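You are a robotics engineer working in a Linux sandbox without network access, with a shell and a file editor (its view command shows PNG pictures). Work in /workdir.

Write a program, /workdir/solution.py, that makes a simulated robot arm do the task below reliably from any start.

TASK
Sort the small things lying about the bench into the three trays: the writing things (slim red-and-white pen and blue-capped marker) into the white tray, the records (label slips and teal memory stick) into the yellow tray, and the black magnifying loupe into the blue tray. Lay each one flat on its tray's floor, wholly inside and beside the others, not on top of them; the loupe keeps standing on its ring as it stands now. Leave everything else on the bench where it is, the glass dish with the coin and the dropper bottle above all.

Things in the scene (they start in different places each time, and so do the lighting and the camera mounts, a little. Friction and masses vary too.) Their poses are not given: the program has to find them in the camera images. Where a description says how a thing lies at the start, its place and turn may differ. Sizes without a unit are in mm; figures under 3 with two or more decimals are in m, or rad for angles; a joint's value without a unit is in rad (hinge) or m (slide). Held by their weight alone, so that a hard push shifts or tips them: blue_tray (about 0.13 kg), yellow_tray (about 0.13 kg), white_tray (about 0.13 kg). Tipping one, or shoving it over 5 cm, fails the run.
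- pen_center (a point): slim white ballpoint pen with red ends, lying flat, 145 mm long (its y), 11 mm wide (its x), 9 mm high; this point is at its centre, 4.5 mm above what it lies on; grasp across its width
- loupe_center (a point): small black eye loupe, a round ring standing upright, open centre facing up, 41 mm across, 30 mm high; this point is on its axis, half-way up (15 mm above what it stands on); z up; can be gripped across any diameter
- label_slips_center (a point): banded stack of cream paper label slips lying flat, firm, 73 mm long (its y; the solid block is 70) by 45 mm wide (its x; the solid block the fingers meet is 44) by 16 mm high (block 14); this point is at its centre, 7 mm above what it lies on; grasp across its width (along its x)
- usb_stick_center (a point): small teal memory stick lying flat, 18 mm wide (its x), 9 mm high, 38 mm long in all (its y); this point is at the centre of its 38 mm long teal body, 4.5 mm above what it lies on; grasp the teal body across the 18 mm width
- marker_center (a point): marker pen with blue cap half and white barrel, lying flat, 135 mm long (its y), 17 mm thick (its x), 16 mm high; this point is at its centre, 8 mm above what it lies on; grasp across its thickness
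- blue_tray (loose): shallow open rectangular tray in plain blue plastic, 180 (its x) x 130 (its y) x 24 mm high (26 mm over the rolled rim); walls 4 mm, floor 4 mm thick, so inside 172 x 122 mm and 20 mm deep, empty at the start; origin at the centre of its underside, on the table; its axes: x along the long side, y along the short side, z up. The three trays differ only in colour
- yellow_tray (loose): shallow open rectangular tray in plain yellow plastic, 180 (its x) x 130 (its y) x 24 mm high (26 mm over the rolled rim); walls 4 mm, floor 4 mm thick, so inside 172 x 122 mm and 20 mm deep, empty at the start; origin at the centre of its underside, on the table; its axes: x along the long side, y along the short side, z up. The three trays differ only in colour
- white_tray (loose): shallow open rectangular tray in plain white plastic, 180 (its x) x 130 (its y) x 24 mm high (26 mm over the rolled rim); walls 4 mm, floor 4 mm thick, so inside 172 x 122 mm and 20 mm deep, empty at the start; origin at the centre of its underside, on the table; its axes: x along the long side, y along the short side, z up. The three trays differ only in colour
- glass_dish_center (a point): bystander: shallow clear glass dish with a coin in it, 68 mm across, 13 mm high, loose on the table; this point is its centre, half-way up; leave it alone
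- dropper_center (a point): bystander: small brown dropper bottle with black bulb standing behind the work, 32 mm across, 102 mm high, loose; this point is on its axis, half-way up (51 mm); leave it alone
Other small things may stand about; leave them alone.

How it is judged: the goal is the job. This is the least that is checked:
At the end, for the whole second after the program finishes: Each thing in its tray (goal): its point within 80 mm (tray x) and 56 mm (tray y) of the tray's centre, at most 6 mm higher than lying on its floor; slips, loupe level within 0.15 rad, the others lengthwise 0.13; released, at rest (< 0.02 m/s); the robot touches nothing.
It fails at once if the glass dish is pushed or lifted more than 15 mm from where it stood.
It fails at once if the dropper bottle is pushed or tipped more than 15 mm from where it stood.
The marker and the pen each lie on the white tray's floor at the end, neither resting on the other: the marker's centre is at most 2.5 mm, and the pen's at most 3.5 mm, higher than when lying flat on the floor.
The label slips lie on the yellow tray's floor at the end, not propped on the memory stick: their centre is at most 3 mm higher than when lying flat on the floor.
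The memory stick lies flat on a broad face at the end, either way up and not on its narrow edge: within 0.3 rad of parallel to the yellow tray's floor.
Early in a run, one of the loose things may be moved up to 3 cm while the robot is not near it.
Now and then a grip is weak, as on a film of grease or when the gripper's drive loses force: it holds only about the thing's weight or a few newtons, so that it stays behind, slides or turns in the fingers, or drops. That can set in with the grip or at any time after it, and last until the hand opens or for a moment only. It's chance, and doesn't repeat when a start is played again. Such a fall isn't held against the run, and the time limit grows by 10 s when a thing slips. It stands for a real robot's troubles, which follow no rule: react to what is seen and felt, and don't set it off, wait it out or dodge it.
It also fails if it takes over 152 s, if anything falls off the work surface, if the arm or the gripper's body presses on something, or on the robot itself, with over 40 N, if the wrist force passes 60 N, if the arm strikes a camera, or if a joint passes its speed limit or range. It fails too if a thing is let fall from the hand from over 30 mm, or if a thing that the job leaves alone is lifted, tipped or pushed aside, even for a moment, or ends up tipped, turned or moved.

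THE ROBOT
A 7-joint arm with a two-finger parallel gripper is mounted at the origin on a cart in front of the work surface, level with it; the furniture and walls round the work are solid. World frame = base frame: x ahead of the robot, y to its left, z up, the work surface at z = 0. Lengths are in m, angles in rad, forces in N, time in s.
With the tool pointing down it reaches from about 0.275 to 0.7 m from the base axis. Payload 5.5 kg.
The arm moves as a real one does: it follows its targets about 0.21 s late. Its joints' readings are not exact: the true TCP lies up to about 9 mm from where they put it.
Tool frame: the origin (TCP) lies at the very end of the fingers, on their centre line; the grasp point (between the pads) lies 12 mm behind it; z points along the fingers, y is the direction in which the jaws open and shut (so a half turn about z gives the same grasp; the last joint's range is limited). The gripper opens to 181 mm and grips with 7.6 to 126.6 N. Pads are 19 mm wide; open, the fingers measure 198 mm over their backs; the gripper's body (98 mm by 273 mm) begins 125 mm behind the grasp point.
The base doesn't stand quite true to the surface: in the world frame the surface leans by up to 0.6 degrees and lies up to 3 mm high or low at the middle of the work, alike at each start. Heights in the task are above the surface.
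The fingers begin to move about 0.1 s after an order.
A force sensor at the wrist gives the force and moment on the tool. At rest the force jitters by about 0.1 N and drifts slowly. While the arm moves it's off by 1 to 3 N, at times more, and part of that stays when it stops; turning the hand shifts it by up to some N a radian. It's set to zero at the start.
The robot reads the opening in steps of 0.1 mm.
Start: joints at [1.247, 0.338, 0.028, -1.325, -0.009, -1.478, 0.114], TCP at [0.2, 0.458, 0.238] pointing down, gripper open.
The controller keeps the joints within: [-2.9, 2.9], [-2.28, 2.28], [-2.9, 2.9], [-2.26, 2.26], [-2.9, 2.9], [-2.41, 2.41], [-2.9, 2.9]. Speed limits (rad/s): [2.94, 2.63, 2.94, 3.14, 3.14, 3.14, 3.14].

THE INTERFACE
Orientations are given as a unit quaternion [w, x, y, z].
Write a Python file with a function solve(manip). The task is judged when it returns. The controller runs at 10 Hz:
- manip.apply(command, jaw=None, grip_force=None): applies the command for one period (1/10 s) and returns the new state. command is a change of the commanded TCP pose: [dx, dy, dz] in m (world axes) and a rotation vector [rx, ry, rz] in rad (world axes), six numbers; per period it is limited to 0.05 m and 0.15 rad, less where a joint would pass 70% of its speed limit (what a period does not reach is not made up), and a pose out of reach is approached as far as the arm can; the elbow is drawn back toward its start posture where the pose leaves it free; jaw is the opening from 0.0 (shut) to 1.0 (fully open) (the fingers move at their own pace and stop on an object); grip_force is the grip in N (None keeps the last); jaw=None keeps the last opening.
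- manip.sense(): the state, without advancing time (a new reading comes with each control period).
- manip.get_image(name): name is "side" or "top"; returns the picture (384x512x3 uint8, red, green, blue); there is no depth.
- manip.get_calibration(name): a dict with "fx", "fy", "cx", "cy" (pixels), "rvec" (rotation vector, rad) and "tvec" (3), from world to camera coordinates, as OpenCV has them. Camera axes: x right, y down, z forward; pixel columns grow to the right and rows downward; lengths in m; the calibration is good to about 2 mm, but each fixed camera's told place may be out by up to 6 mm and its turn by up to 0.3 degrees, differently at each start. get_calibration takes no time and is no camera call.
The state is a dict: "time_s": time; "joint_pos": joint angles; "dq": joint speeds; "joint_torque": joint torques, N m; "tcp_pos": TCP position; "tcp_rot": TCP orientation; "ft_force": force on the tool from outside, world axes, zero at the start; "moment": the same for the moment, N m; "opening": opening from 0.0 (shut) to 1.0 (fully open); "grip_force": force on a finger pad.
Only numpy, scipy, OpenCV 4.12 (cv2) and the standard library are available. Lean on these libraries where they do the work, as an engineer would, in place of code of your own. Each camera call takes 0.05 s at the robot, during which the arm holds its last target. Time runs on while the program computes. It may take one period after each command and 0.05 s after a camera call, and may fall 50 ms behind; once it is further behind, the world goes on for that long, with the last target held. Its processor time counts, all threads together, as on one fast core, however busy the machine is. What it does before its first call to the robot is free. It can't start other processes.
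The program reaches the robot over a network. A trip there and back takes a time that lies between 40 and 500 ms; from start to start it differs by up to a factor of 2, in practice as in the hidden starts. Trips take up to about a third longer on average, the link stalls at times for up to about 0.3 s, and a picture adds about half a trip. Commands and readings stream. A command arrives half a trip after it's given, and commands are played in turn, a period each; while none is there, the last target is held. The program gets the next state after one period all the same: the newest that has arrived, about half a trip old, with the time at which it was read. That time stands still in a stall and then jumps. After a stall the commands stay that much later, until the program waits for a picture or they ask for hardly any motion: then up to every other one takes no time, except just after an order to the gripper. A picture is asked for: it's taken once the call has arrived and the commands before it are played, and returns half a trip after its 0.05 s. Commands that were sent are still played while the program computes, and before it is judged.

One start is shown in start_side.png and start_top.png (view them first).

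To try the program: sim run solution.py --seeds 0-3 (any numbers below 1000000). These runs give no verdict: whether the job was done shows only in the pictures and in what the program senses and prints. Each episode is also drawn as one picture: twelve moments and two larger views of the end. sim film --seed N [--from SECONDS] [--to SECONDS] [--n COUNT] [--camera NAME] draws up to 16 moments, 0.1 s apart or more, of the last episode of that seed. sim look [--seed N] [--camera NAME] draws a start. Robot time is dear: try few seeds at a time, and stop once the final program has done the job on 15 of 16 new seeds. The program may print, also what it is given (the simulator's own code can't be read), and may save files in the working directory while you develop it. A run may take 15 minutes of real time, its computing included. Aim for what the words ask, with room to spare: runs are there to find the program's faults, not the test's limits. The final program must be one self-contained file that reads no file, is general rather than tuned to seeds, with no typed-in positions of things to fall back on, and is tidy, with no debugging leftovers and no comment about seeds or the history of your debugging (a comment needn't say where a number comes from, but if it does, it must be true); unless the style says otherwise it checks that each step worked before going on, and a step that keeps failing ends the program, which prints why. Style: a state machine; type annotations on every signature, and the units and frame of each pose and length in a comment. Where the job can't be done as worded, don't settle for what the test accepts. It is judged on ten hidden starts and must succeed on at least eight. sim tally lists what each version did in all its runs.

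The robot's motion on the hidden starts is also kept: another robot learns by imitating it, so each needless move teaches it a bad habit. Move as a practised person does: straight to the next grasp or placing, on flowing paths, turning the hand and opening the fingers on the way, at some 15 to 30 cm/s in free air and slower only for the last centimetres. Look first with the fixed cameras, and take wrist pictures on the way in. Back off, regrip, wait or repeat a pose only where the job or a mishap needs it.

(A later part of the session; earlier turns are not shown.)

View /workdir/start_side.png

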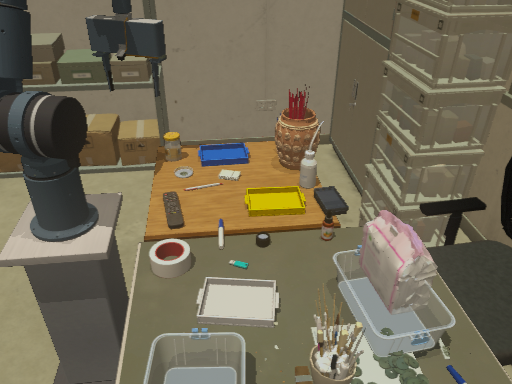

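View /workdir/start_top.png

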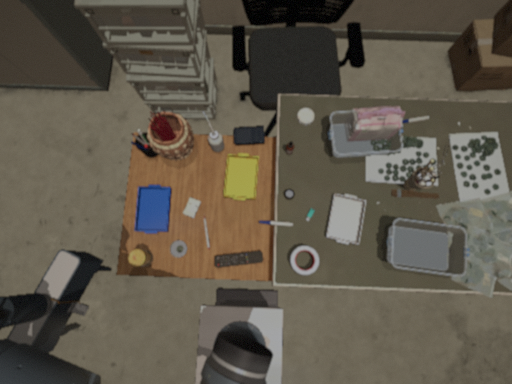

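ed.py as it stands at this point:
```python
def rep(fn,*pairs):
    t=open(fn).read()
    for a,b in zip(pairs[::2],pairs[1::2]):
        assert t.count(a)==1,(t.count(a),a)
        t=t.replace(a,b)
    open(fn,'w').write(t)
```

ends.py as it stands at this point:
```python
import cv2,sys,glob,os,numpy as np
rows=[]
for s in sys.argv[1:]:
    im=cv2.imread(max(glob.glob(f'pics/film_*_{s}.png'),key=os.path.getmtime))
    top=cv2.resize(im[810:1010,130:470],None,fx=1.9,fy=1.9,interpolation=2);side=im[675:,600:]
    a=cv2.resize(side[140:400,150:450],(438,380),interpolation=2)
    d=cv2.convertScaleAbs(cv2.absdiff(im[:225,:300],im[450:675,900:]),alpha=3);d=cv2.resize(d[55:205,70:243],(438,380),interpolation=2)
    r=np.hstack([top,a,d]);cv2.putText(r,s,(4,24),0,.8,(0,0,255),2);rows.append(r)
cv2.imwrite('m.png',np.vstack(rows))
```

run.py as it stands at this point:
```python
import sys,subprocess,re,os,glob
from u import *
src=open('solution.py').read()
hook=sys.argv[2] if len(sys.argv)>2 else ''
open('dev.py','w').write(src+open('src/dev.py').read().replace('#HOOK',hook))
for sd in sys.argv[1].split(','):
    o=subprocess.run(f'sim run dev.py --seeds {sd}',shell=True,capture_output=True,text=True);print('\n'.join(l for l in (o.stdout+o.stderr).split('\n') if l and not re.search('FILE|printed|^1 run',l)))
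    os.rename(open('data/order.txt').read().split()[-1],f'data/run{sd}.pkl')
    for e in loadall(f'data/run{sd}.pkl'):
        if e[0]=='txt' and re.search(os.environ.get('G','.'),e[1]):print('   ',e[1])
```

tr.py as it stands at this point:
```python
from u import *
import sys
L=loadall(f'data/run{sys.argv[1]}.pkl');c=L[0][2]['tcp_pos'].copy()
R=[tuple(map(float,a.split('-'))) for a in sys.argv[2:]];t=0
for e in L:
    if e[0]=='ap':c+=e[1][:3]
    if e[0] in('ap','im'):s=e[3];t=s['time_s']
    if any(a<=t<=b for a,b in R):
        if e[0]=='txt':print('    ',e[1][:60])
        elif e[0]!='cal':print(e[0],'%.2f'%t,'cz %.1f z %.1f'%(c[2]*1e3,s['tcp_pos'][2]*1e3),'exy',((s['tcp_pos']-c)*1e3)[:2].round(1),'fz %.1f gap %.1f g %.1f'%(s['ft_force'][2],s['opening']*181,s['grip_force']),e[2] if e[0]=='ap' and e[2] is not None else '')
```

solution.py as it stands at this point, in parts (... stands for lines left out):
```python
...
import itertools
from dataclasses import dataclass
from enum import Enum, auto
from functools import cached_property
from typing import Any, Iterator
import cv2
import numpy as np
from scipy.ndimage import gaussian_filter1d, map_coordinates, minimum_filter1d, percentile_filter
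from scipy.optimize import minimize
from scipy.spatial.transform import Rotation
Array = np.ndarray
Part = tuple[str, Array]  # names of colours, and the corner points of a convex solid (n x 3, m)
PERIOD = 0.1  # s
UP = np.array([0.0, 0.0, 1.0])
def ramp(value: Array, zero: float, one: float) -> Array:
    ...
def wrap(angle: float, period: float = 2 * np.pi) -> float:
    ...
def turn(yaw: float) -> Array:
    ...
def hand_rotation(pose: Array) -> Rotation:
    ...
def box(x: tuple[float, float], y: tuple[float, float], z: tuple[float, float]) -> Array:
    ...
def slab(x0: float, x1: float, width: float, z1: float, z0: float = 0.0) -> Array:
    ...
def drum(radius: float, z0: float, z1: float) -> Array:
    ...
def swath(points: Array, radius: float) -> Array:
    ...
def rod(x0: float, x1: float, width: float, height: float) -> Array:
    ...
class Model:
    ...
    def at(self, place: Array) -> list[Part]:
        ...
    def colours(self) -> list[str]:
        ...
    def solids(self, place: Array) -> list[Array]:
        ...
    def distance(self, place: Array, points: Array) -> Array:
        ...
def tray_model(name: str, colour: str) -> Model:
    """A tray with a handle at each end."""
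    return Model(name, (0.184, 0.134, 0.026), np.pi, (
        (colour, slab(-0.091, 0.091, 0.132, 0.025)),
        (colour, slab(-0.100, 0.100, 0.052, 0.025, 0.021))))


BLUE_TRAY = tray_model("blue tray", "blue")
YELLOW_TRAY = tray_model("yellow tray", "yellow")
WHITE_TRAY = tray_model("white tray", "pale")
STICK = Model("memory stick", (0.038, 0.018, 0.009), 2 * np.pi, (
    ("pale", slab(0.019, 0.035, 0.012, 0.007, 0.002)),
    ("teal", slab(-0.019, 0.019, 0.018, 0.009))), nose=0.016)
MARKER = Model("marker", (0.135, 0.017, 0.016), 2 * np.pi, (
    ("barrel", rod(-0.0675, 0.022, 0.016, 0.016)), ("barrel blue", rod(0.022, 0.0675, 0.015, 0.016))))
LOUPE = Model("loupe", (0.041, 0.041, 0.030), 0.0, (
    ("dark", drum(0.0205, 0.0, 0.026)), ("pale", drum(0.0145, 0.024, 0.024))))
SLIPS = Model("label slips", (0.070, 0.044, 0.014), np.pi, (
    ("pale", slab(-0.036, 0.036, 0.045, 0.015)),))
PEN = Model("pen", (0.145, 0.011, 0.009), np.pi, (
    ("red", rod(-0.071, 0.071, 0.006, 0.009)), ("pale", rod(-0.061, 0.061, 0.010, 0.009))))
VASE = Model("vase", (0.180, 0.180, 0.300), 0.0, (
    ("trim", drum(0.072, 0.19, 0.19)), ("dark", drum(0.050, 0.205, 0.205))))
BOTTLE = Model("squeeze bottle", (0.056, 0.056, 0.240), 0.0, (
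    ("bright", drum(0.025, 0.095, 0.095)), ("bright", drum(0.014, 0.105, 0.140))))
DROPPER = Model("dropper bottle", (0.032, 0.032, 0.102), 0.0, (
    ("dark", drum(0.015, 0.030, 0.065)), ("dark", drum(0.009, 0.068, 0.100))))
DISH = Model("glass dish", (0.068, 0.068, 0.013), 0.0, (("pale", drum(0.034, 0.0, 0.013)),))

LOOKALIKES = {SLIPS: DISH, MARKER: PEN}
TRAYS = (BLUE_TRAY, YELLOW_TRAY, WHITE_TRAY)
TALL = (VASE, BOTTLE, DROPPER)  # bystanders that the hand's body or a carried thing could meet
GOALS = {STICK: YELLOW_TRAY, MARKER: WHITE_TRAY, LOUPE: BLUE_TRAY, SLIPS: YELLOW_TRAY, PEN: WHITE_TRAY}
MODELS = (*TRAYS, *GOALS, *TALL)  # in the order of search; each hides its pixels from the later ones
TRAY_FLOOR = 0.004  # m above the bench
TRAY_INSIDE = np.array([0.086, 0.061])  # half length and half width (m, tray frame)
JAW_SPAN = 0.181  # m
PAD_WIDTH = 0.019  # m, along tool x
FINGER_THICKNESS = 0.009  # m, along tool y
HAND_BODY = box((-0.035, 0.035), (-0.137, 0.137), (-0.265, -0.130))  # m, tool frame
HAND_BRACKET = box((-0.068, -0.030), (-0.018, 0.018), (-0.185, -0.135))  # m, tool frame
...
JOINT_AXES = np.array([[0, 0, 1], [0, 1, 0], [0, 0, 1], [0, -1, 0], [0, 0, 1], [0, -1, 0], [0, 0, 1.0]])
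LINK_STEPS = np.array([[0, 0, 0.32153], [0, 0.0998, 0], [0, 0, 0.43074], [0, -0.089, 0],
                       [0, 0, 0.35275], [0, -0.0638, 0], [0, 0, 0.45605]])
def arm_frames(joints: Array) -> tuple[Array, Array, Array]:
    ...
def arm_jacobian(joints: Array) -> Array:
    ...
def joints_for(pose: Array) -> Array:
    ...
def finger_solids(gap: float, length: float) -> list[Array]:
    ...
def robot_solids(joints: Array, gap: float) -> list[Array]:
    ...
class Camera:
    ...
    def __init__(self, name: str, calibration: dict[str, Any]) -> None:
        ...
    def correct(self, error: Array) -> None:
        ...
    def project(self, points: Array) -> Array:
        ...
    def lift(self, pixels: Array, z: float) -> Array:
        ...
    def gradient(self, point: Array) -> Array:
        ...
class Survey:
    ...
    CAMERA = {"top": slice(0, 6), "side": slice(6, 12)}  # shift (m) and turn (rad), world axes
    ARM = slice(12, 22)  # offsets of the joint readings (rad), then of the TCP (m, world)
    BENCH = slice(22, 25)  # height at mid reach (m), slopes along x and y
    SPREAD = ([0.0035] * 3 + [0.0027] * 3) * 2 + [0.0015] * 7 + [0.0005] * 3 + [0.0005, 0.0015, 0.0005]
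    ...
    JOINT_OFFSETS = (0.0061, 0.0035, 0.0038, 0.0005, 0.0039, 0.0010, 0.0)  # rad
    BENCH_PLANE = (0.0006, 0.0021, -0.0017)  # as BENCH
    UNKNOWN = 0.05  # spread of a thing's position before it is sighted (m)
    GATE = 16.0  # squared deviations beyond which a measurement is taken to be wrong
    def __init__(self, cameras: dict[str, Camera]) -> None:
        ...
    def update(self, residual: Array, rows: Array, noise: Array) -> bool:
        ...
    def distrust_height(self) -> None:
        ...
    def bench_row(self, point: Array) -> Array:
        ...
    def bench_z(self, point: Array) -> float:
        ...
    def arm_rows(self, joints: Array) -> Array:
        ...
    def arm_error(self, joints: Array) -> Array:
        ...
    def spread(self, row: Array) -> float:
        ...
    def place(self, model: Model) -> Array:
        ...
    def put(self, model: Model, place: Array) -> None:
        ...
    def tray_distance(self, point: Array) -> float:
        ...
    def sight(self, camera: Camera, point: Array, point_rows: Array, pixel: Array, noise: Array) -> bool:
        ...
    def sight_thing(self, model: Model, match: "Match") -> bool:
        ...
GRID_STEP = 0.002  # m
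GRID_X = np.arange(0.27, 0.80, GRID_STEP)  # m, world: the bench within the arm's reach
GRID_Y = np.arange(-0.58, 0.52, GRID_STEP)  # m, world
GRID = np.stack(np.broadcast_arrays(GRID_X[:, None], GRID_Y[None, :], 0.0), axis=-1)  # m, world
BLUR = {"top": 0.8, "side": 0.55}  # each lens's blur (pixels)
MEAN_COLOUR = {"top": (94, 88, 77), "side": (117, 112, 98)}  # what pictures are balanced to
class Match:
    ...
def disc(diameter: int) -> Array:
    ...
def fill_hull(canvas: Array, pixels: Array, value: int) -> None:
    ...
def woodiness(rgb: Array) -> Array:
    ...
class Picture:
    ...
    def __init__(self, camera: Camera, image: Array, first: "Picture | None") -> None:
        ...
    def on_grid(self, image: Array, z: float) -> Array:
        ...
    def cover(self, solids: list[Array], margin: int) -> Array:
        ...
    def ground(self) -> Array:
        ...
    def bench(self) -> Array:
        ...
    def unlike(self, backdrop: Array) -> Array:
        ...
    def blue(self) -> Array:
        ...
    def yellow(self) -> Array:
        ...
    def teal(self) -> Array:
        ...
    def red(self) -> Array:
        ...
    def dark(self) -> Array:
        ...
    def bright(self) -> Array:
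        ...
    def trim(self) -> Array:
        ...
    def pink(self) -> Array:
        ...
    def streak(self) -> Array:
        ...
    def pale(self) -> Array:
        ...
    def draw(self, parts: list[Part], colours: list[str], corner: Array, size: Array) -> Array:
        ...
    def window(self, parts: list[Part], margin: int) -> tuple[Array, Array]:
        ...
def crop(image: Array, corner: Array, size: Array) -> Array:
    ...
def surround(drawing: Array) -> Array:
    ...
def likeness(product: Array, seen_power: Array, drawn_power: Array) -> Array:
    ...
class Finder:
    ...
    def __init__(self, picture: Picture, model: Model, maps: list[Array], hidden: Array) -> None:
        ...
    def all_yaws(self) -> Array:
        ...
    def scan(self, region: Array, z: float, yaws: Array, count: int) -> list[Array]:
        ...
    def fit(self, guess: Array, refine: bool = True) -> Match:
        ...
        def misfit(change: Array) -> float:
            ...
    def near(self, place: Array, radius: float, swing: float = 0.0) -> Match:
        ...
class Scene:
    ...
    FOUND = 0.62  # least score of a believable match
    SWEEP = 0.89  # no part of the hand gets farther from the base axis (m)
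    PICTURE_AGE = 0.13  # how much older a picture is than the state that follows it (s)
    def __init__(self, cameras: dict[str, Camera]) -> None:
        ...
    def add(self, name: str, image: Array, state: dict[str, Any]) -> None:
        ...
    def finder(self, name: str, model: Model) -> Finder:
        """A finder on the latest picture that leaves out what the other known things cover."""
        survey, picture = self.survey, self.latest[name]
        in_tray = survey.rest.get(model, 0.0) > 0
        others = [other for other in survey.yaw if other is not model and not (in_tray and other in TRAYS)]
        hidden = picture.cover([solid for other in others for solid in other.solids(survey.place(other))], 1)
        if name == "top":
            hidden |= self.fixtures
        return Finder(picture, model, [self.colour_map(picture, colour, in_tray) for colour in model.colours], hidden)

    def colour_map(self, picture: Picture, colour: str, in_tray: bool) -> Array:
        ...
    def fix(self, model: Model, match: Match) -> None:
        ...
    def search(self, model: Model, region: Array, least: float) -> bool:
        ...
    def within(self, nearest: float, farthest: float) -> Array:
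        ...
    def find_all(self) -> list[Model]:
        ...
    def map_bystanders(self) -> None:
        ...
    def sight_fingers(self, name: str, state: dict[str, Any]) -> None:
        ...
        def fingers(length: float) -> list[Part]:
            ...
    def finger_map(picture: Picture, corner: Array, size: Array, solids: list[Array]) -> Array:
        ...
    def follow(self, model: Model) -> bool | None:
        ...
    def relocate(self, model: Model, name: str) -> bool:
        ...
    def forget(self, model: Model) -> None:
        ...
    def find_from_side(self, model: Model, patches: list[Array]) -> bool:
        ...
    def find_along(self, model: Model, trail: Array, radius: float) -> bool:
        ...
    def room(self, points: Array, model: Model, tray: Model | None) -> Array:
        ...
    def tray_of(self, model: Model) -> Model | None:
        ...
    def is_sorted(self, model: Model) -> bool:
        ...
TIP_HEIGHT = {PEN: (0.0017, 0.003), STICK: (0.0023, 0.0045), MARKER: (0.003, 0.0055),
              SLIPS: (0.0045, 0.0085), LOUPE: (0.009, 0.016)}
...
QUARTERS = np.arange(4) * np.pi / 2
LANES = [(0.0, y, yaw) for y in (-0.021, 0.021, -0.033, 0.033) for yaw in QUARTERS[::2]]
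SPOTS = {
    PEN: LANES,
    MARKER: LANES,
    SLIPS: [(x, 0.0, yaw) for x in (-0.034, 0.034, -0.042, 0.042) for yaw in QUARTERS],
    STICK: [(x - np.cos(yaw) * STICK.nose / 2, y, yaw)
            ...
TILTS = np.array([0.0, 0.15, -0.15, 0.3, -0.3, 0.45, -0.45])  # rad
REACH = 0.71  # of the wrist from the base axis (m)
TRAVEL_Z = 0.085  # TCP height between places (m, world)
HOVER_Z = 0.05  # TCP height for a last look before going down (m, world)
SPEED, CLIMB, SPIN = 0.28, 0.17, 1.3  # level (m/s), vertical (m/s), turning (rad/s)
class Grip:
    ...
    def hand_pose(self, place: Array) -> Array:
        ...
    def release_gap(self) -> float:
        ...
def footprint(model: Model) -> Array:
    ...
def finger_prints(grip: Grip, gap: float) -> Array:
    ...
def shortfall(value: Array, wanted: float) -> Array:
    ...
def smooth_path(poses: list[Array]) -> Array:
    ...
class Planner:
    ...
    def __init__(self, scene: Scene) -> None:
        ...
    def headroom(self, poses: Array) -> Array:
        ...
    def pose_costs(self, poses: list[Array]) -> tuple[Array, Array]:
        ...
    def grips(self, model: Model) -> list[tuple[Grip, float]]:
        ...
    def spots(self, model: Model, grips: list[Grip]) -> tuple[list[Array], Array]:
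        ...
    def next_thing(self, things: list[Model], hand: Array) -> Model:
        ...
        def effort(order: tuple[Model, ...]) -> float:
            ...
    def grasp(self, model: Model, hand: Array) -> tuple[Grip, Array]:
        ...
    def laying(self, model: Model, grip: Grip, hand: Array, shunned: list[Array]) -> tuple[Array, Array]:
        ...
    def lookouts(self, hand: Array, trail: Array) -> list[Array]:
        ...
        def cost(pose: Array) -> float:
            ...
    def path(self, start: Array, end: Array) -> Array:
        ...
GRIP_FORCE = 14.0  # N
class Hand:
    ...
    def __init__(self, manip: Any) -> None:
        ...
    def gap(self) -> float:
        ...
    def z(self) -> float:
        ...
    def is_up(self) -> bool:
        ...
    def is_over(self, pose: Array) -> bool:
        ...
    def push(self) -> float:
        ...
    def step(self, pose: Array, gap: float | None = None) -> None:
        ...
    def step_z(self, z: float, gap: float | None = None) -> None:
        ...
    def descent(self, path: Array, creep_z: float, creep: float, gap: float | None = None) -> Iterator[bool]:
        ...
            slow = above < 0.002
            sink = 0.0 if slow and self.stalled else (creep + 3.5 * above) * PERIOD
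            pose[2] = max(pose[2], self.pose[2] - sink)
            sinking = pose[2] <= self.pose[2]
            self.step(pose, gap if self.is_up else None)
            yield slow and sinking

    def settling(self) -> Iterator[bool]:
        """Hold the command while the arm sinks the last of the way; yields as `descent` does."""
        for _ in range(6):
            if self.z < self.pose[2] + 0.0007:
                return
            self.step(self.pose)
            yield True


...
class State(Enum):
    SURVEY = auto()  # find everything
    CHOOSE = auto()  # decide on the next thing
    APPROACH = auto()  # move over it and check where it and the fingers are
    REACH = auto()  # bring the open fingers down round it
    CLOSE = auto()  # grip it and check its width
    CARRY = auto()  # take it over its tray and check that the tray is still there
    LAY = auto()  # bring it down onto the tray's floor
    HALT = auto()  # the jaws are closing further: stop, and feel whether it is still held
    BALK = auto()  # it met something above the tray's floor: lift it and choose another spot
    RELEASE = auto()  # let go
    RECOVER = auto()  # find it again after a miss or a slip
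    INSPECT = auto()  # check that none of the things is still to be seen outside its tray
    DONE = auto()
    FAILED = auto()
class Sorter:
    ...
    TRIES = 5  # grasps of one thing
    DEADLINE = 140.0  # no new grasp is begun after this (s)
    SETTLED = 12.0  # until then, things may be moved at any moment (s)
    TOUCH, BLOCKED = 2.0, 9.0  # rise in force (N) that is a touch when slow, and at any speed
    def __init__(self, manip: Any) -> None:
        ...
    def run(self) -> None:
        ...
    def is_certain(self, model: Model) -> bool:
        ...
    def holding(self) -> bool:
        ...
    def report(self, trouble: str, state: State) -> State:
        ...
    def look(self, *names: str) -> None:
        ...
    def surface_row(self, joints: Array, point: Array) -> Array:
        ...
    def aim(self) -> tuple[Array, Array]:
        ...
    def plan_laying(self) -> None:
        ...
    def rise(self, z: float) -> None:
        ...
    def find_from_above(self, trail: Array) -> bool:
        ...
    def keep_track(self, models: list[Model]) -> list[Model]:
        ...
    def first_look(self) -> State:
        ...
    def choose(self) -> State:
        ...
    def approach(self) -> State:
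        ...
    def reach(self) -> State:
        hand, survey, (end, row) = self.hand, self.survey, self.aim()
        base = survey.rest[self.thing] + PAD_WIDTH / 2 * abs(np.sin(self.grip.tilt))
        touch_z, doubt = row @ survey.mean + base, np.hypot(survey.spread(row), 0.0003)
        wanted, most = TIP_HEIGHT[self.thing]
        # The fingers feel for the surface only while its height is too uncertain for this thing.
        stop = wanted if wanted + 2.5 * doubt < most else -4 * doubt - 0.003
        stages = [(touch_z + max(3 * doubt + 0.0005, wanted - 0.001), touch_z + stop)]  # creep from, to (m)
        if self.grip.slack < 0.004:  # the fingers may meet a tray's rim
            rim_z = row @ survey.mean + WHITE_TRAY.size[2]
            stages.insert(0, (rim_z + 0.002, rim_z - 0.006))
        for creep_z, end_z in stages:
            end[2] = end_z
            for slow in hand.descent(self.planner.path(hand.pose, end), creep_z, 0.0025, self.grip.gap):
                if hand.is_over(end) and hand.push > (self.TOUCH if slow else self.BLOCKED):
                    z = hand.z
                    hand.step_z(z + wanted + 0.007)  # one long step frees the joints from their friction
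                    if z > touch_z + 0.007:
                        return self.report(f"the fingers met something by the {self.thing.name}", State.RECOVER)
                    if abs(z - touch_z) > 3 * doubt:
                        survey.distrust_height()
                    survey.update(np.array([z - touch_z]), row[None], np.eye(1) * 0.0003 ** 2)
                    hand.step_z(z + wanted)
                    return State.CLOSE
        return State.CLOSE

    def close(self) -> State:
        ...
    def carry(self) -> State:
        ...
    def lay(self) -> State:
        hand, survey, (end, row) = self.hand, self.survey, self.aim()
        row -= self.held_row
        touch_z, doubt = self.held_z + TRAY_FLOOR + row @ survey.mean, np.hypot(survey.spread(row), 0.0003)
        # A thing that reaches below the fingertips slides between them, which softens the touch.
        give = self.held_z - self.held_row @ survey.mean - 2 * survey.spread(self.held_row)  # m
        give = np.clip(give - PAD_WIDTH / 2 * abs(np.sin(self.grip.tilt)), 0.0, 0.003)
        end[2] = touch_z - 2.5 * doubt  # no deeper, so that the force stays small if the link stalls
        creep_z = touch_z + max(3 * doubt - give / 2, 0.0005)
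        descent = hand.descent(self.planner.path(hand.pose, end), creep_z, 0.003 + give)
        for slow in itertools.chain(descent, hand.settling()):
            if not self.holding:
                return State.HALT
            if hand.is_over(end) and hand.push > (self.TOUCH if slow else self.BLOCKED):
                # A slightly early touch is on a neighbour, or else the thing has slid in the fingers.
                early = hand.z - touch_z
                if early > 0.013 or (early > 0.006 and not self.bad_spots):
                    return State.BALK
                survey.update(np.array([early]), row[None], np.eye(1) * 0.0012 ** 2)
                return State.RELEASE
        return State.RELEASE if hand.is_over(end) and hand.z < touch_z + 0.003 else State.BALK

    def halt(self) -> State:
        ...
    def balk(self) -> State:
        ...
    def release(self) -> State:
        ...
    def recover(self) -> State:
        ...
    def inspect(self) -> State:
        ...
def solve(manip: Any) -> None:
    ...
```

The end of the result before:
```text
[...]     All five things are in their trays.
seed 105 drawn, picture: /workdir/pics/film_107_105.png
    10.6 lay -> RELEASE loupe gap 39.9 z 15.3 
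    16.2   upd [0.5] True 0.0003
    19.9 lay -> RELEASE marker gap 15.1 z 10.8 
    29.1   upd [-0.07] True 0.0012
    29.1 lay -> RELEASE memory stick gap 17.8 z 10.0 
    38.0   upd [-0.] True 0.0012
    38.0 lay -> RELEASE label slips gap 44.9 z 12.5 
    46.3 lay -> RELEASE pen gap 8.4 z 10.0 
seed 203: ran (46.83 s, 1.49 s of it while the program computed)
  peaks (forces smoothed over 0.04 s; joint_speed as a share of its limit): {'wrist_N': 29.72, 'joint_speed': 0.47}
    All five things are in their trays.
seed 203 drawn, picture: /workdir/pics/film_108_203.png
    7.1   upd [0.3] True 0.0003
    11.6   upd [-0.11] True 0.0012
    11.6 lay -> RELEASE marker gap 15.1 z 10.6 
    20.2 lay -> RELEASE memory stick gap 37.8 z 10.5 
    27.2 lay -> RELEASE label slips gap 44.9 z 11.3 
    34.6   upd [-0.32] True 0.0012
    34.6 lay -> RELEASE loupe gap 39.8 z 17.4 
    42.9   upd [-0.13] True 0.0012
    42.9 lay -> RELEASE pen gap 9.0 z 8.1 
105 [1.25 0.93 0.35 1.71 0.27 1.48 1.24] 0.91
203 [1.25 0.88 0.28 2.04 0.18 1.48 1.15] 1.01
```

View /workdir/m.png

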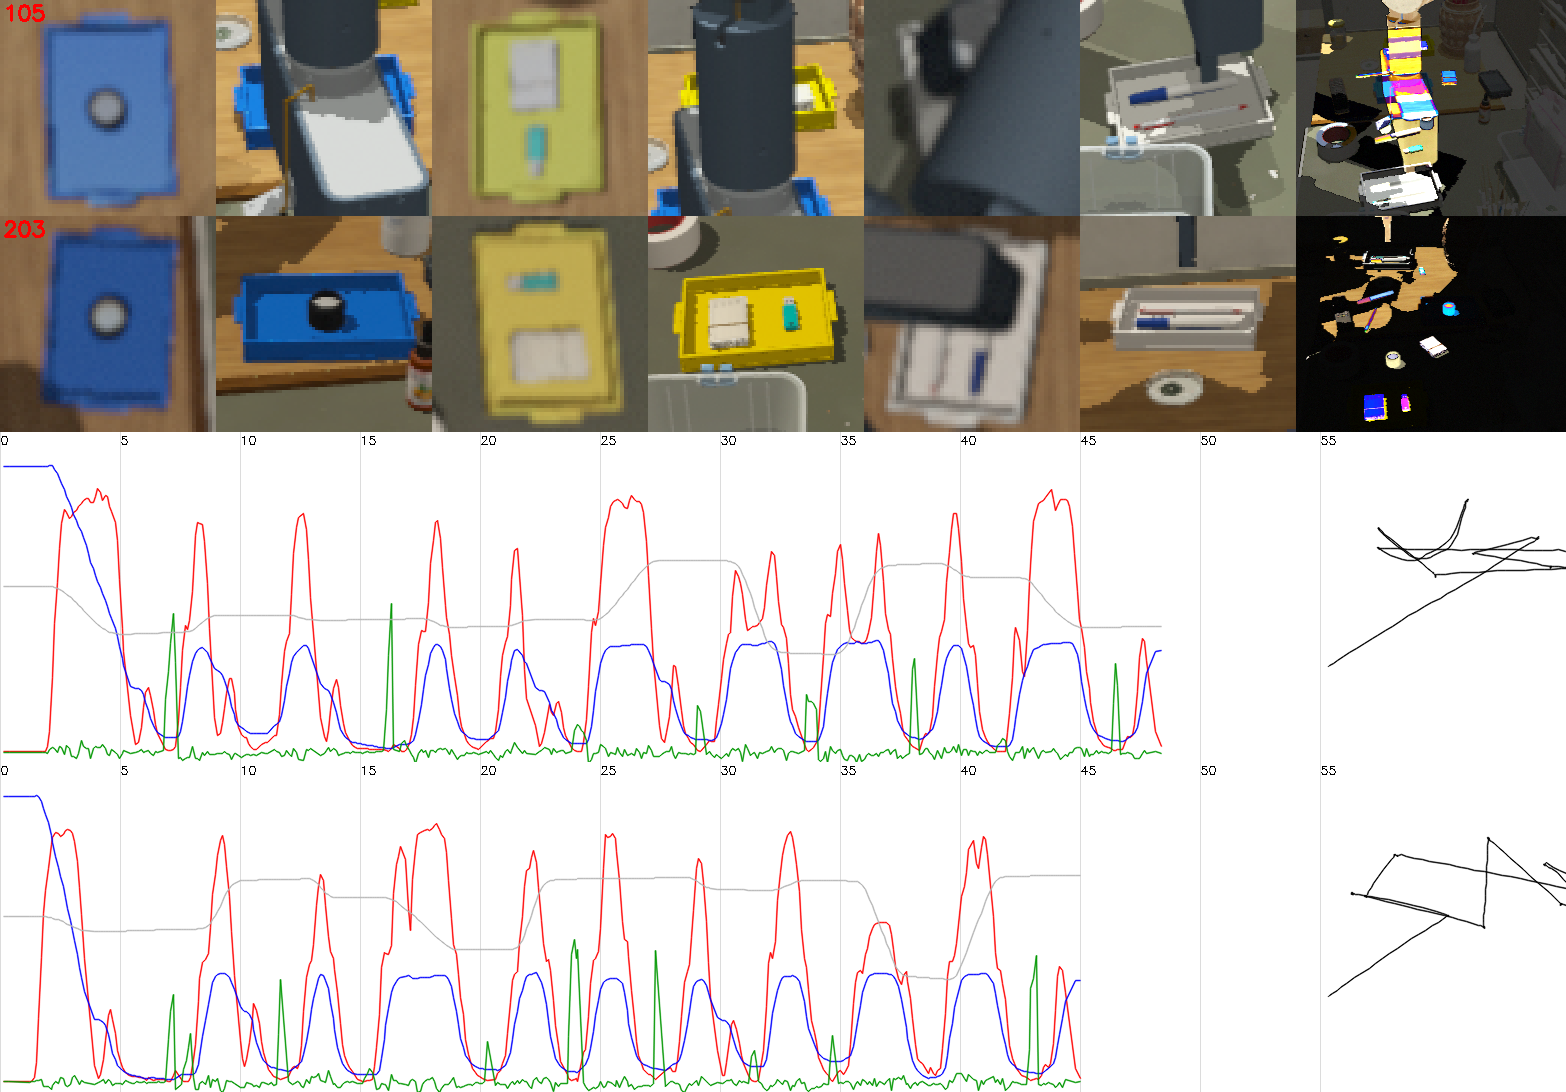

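```bash
cd /workdir; python3 - <<'E'
from ed import rep
rep('solution.py','("dark", drum(0.015, 0.030, 0.065))','("dark red", drum(0.015, 0.030, 0.065))',
'other.solids(survey.place(other))], 1)','other.solids(survey.place(other))], 1 + in_tray)',
'''    def settling(self) -> Iterator[bool]:
        """Hold the command while the arm sinks the last of the way; yields as `descent` does."""''','''    def settling(self, within: float) -> Iterator[bool]:
        """Hold the command until the arm has sunk to `within` (m) of it; yields as `descent` does."""''','self.pose[2] + 0.0007','self.pose[2] + within','hand.settling()','hand.settling(0.0007)',
'''            for slow in hand.descent(self.planner.path(hand.pose, end), creep_z, 0.0025, self.grip.gap):
''','''            descent = hand.descent(self.planner.path(hand.pose, end), creep_z, 0.0025, self.grip.gap)
            for slow in itertools.chain(descent, hand.settling(0.0015)):
''')
E
OMP_NUM_THREADS=1 python3 t8.py | tail -3; awk 'length>120' solution.py; grep -n -i 'seed\|debug\|dbg' solution.py
sim run solution.py --seeds 300-303 | grep -v 'drawn\|printed'; python3 ends.py 300 301 302 303
```

View /workdir/m.png

```text
squeeze bottle min [0.72 0.   0.   0.79 0.13 0.8  0.72] max [0.94 0.   0.9  0.81 0.14 0.82 0.94] worst margins [(257, 0.72, 0.0, 0.87), (11, 0.76, 0.0, 0.86), (238, 0.93, 0.0, 0.9)]
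   off []
dropper bottle min [ 0.74  0.    0.    0.72 -0.24  0.74  0.12] max [ 0.91  0.75  0.77  0.82 -0.16  0.84  1.22] worst margins [(206, 0.74, 0.62, 0.68), (248, 0.76, 0.73, 0.7), (233, 0.82, 0.73, 0.74)]
seed 300: ran (46.01 s, 1.39 s of it while the program computed)
  peaks (forces smoothed over 0.04 s; joint_speed as a share of its limit): {'wrist_N': 22.55, 'joint_speed': 0.55}
    All five things are in their trays.
seed 301: ran (44.73 s, 1.07 s of it while the program computed)
  peaks (forces smoothed over 0.04 s; joint_speed as a share of its limit): {'wrist_N': 21.7, 'joint_speed': 0.48}
    All five things are in their trays.
seed 302: ran (47.83 s, 1.45 s of it while the program computed)
  peaks (forces smoothed over 0.04 s; joint_speed as a share of its limit): {'wrist_N': 24.71, 'joint_speed': 0.5}
    All five things are in their trays.
seed 303: ran (44.61 s, 1.32 s of it while the program computed)
  peaks (forces smoothed over 0.04 s; joint_speed as a share of its limit): {'wrist_N': 24.59, 'joint_speed': 0.45}
    All five things are in their trays.
4 run
```

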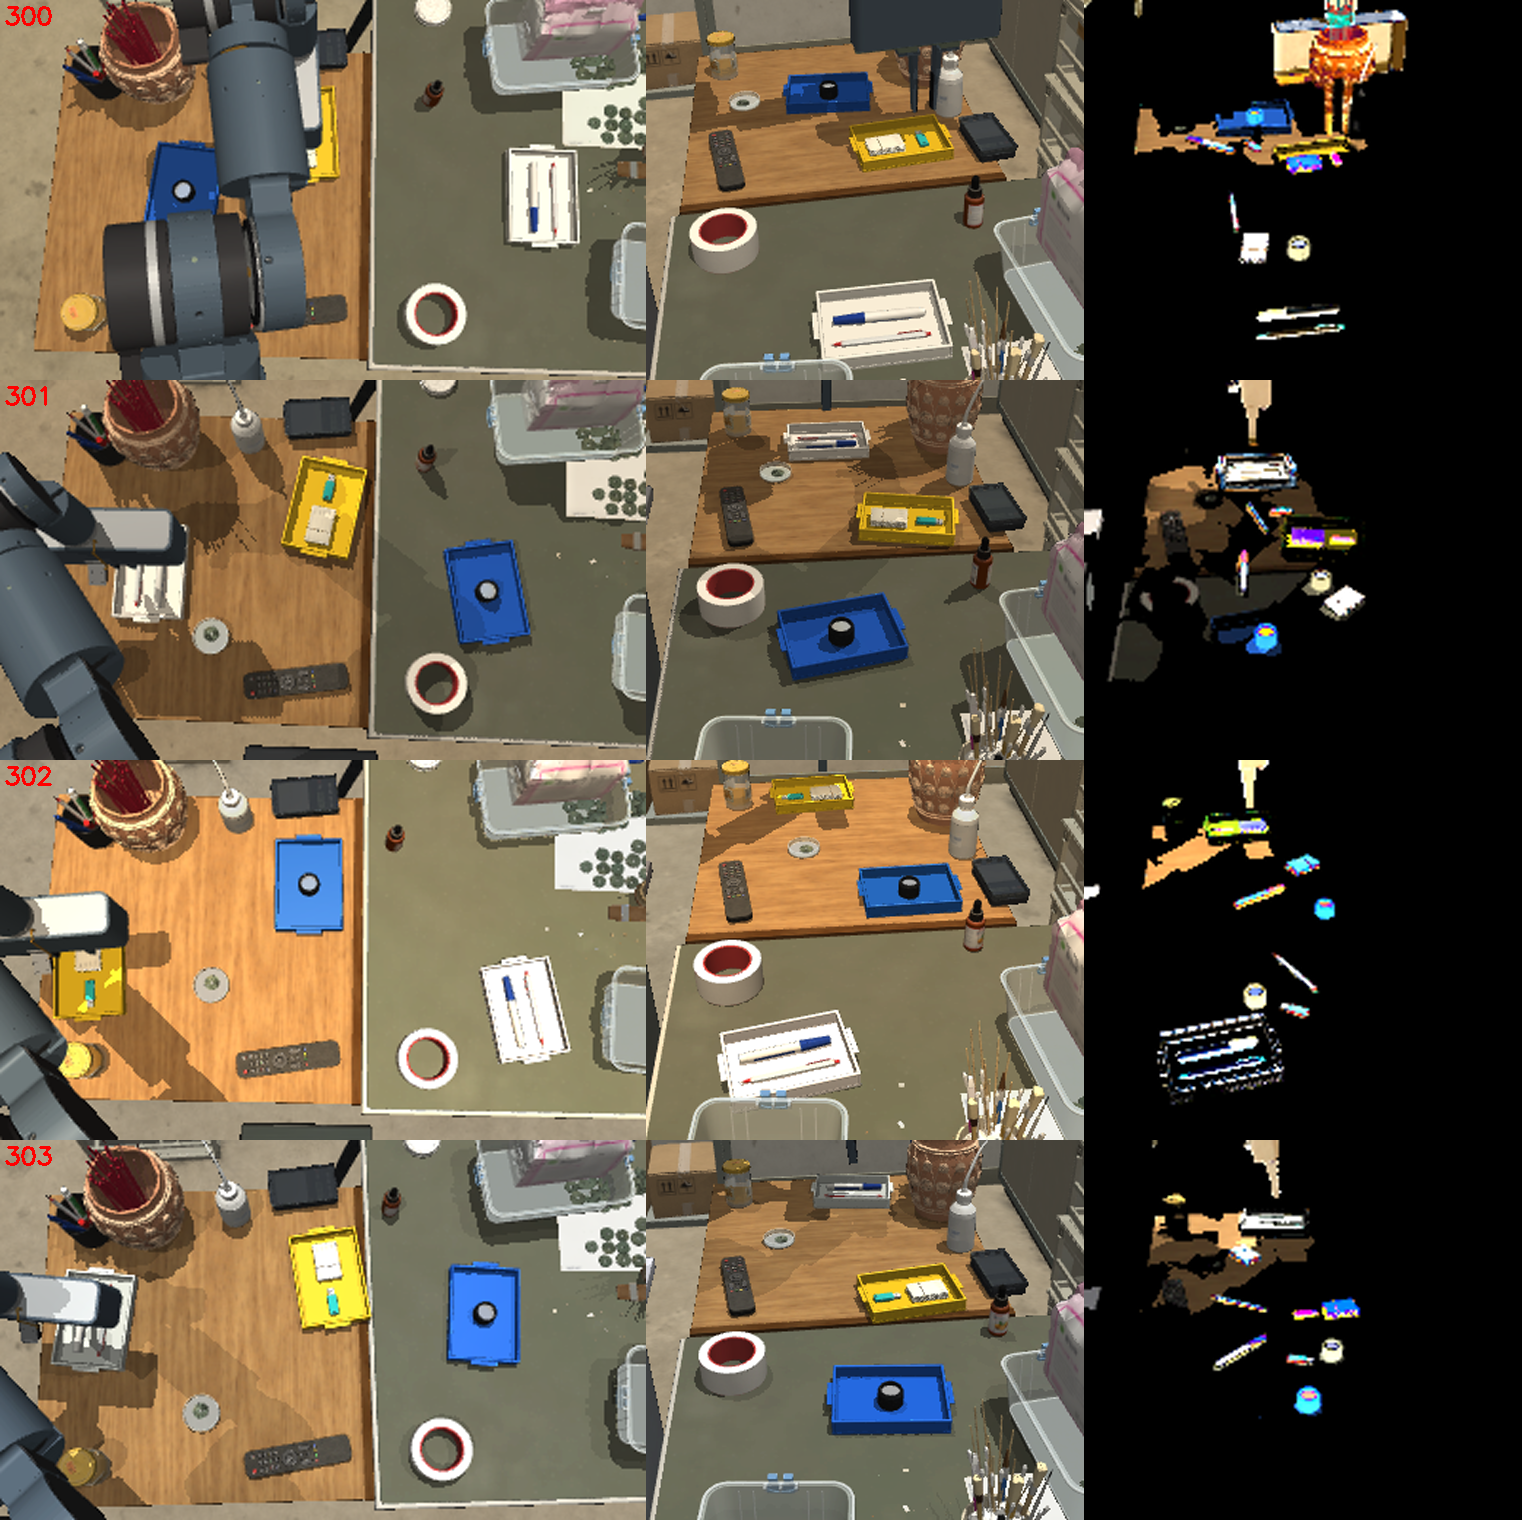

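```bash
cd /workdir; sim run solution.py --seeds 304-307 | grep -v 'drawn\|printed'; python3 ends.py 304 305 306 307
```

View /workdir/m.png

```text
seed 304: ran (45.84 s, 1.07 s of it while the program computed)
  peaks (forces smoothed over 0.04 s; joint_speed as a share of its limit): {'wrist_N': 25.58, 'joint_speed': 0.49}
    All five things are in their trays.
seed 305: ran (56.83 s, 1.57 s of it while the program computed)
  peaks (forces smoothed over 0.04 s; joint_speed as a share of its limit): {'wrist_N': 35.22, 'joint_speed': 0.48}
    7.2 s: the marker slipped out
    11.8 s: the marker slipped out
    All five things are in their trays.
seed 306: ran (57.31 s, 1.64 s of it while the program computed)
  peaks (forces smoothed over 0.04 s; joint_speed as a share of its limit): {'wrist_N': 31.69, 'joint_speed': 0.5}
    46.8 s: the loupe is not in its tray
    50.9 s: the jaws closed to 1 mm on the loupe
    All five things are in their trays.
seed 307: ran (50.82 s, 1.15 s of it while the program computed)
  peaks (forces smoothed over 0.04 s; joint_speed as a share of its limit): {'wrist_N': 25.26, 'joint_speed': 0.35}
    All five things are in their trays.
4 run
```

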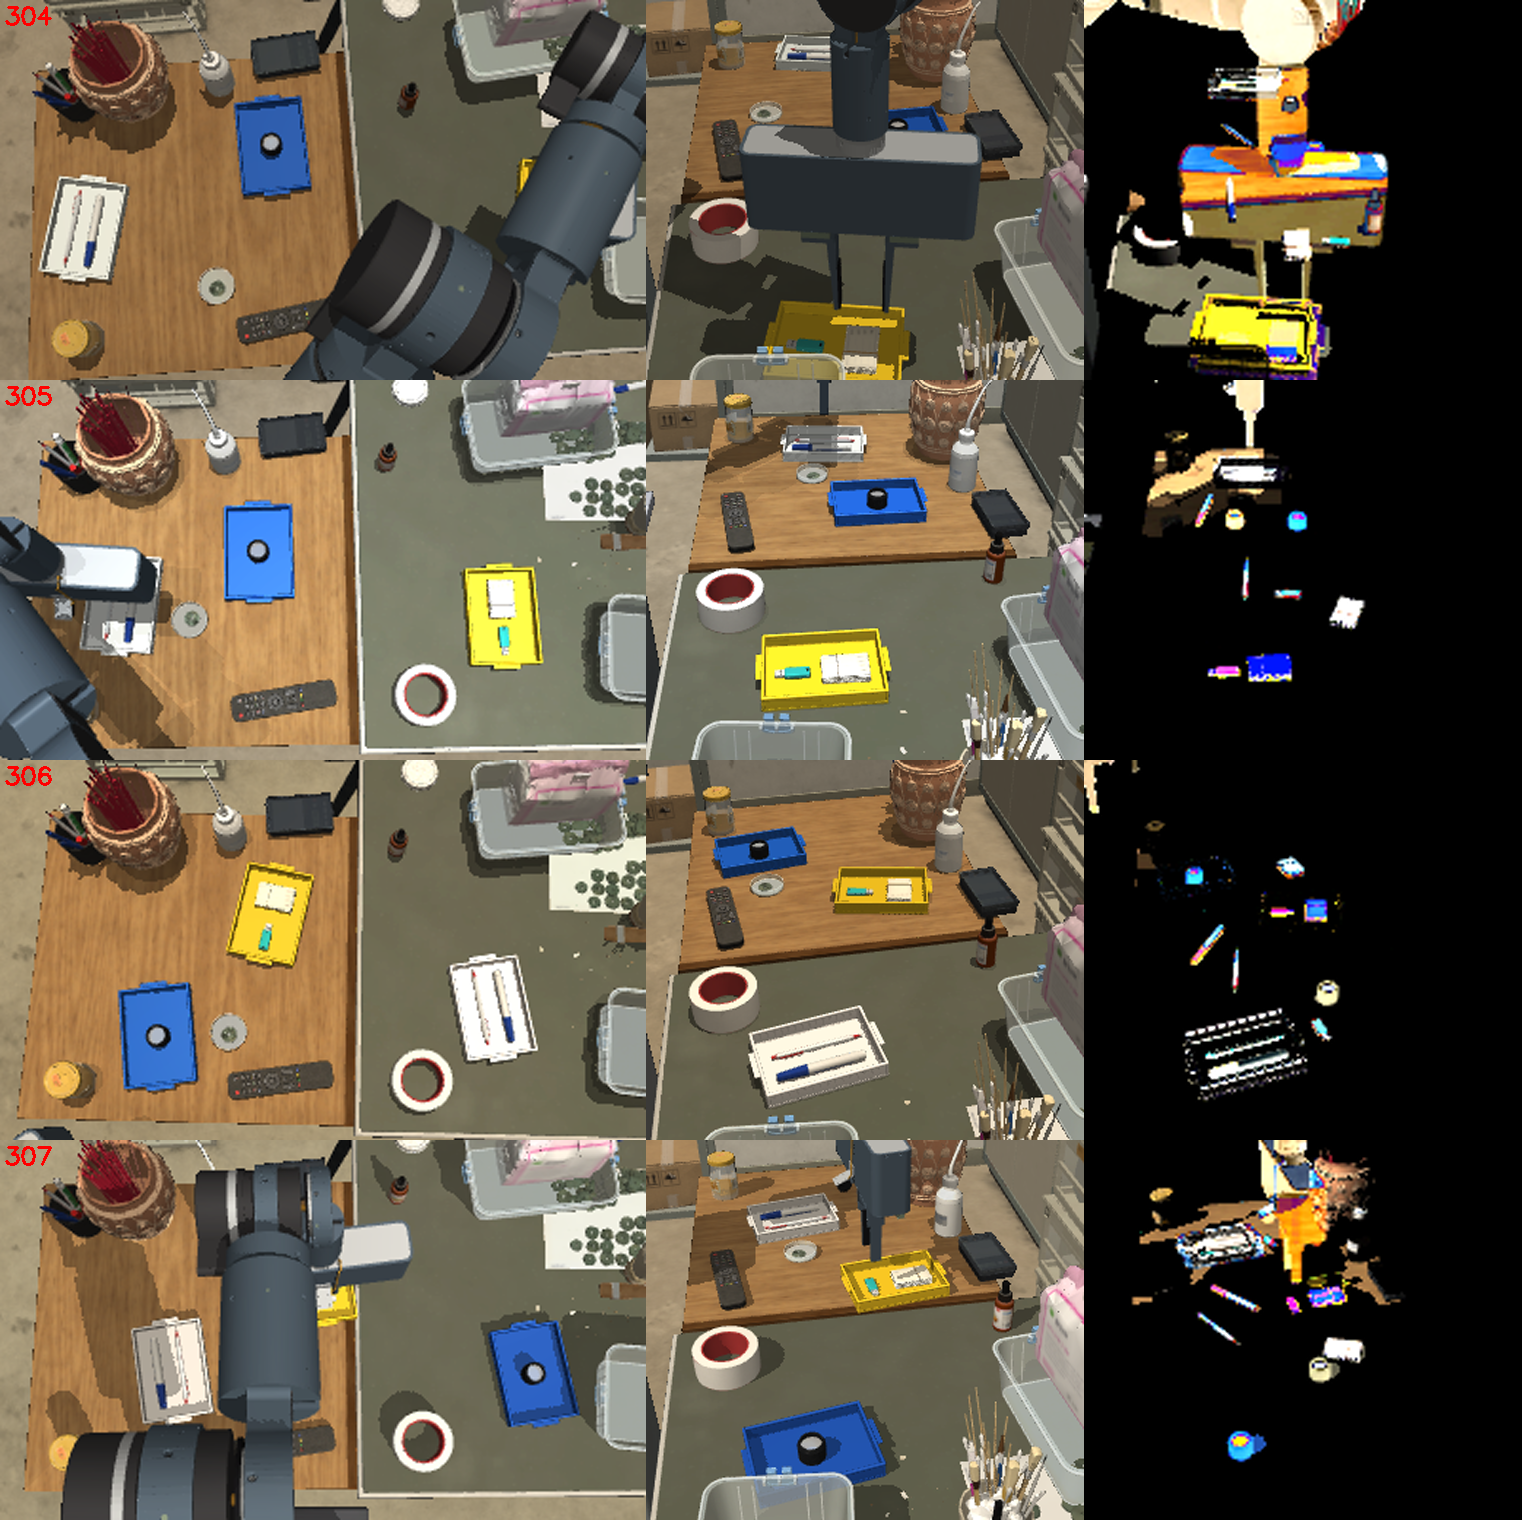

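```bash
cd /workdir; G='upd \[\S+\]|!!!|GONE|FIX|close|reach' python3 run.py 305,306; python3 tr.py 305 4.4-7.6
```

```text
seed 305: ran (48.26 s, 1.15 s of it while the program computed)
  peaks (forces smoothed over 0.04 s; joint_speed as a share of its limit): {'wrist_N': 26.97, 'joint_speed': 0.48}
    All five things are in their trays.
seed 305 drawn, picture: /workdir/pics/film_117_305.png
    5.3 reach -> CLOSE marker gap 45.0 z 5.4 
    5.8 close -> CARRY marker gap 15.0 z 4.8 
    10.0   upd [-0.05] True 0.0012
    10.6   FIX loupe side [0.476, 0.075, 0.0, 0.0] 1.0 1.0
    14.4 reach -> CLOSE loupe gap 69.1 z 11.9 
    14.9 close -> LAY loupe gap 40.0 z 11.2 
    17.8   upd [-0.06] True 0.0012
    23.1   upd [0.51] True 0.0003
    23.1 reach -> CLOSE memory stick gap 46.0 z 3.6 
    23.7 close -> LAY memory stick gap 17.9 z 4.9 
    30.7 reach -> CLOSE label slips gap 71.9 z 10.4 
    31.3 close -> LAY label slips gap 44.9 z 8.8 
    39.0 reach -> CLOSE pen gap 39.0 z 5.2 
    39.5 close -> CARRY pen gap 9.1 z 3.3 
    44.6   upd [-0.63] True 0.0012
    46.7   FIX memory stick top [0.441, -0.392, 0.004, 3.122] 0.78 1.0
    46.7   FIX loupe top [0.61, 0.067, 0.004, 0.0] 0.81 1.0
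    46.7   FIX label slips top [0.512, -0.393, 0.004, -0.008] 0.97 1.0
seed 306: ran (48.92 s, 1.34 s of it while the program computed)
  peaks (forces smoothed over 0.04 s; joint_speed as a share of its limit): {'wrist_N': 31.01, 'joint_speed': 0.49}
    All five things are in their trays.
seed 306 drawn, picture: /workdir/pics/film_118_306.png
    5.8 reach -> CLOSE label slips gap 98.0 z 8.4 
    6.4 close -> CARRY label slips gap 69.9 z 5.0 
    10.7   upd [-0.35] True 0.0012
    11.1   FIX pen side [0.48, -0.15, 0.001, 1.442] 1.0 1.0
    17.2   upd [0.37] True 0.0003
    17.3 reach -> CLOSE pen gap 38.9 z 2.9 
    17.9 close -> LAY pen gap 9.1 z 4.8 
    21.2   upd [-0.69] True 0.0012
    25.0 reach -> CLOSE memory stick gap 46.0 z 7.9 
    25.5 close -> LAY memory stick gap 17.8 z 6.1 
    29.7   FIX white tray side [0.472, -0.372, 0.001, 0.181] 1.0 1.0
    32.8 reach -> CLOSE marker gap 45.0 z 6.6 
    33.4 close -> LAY marker gap 15.1 z 5.4 
    37.1   upd [-0.68] True 0.0012
    40.5 reach -> CLOSE loupe gap 69.1 z 14.3 
    41.0 close -> LAY loupe gap 40.0 z 13.2 
    45.2   upd [-0.3] True 0.0012
    47.4   FIX marker top [0.475, -0.388, 0.004, 3.375] 0.78 1.0
    47.4   FIX label slips top [0.677, 0.043, 0.004, 1.384] 0.97 1.0
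    47.5   FIX pen top [0.468, -0.348, 0.004, 0.202] 0.88 1.0
ap 4.46 cz 7.5 z 19.8 exy [-0.4  0. ] fz -0.1 gap 45.0 g 0.0 
ap 4.56 cz 6.4 z 14.9 exy [-0.3 -0. ] fz -0.0 gap 45.0 g 0.0 
ap 4.65 cz 5.7 z 11.9 exy [-0.1  0.1] fz 0.3 gap 45.0 g 0.0 
ap 4.75 cz 5.2 z 9.7 exy [0.1 0.2] fz 0.3 gap 45.0 g 0.0 
ap 4.86 cz 4.9 z 8.1 exy [0.3 0.3] fz 0.2 gap 45.0 g 0.0 
ap 4.93 cz 4.7 z 7.3 exy [0.3 0.4] fz 0.4 gap 45.0 g 0.0 
ap 5.03 cz 4.6 z 6.5 exy [0.2 0.4] fz 0.3 gap 45.0 g 0.0 
ap 5.03 cz 4.6 z 6.5 exy [0.2 0.4] fz 0.3 gap 45.0 g 0.0 
ap 5.26 cz 4.6 z 5.4 exy [0.  0.7] fz 0.4 gap 45.0 g 0.0 
     5.3 reach -> CLOSE marker gap 45.0 z 5.4 
ap 5.36 cz 4.6 z 5.2 exy [-0.1  0.8] fz 0.6 gap 45.0 g 0.0 0.0
im 5.73 cz 4.6 z 4.8 exy [-0.4  0.9] fz 0.3 gap 29.9 g 0.0 
ap 5.83 cz 4.6 z 4.8 exy [-0.2  0.6] fz 1.4 gap 15.0 g 14.0 
     5.8 close -> CARRY marker gap 15.0 z 4.8 
ap 5.91 cz 5.6 z 4.8 exy [-0.1  0.5] fz 0.9 gap 15.0 g 14.0 
ap 6.03 cz 8.7 z 4.8 exy [-0.1  0.3] fz 1.7 gap 15.0 g 14.0 
ap 6.13 cz 15.3 z 4.8 exy [-0.   0.2] fz 2.7 gap 15.0 g 14.0 
ap 6.22 cz 25.7 z 4.8 exy [0.1 0.1] fz 1.6 gap 15.0 g 14.0 
ap 6.33 cz 39.3 z 5.9 exy [-2.1 -1.4] fz 0.0 gap 15.0 g 14.0 
ap 6.42 cz 53.8 z 9.3 exy [-6.1 -4.1] fz -1.2 gap 15.0 g 14.0 
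ap 6.53 cz 66.7 z 20.1 exy [-7.5 -6.4] fz -0.5 gap 15.0 g 14.0 
ap 6.63 cz 76.1 z 32.8 exy [ -9.8 -10.5] fz 0.4 gap 15.0 g 14.0 
ap 6.73 cz 81.7 z 46.0 exy [-16.  -17.5] fz 0.3 gap 15.0 g 14.0 
ap 6.83 cz 84.3 z 58.9 exy [-22.9 -26.5] fz 0.7 gap 15.0 g 14.0 
ap 6.93 cz 85.0 z 69.8 exy [-29.1 -34.8] fz -0.3 gap 15.0 g 14.0 
ap 7.03 cz 85.0 z 79.7 exy [-32.5 -41.1] fz 1.4 gap 15.0 g 14.0 
ap 7.13 cz 85.0 z 85.9 exy [-34.  -46.1] fz 1.2 gap 15.0 g 14.0 
ap 7.23 cz 85.0 z 88.2 exy [-35.8 -48.3] fz -0.3 gap 15.0 g 14.0 
ap 7.32 cz 85.0 z 88.8 exy [-38.6 -51.5] fz 0.2 gap 15.0 g 14.0 
ap 7.43 cz 84.7 z 89.1 exy [-37.1 -49.6] fz -0.9 gap 15.0 g 14.0 
ap 7.53 cz 82.9 z 89.3 exy [-36.1 -48.4] fz -1.4 gap 15.0 g 14.0 
ap 7.60 cz 79.2 z 89.4 exy [-37.1 -49.6] fz 0.5 gap 15.0 g 14.0
```

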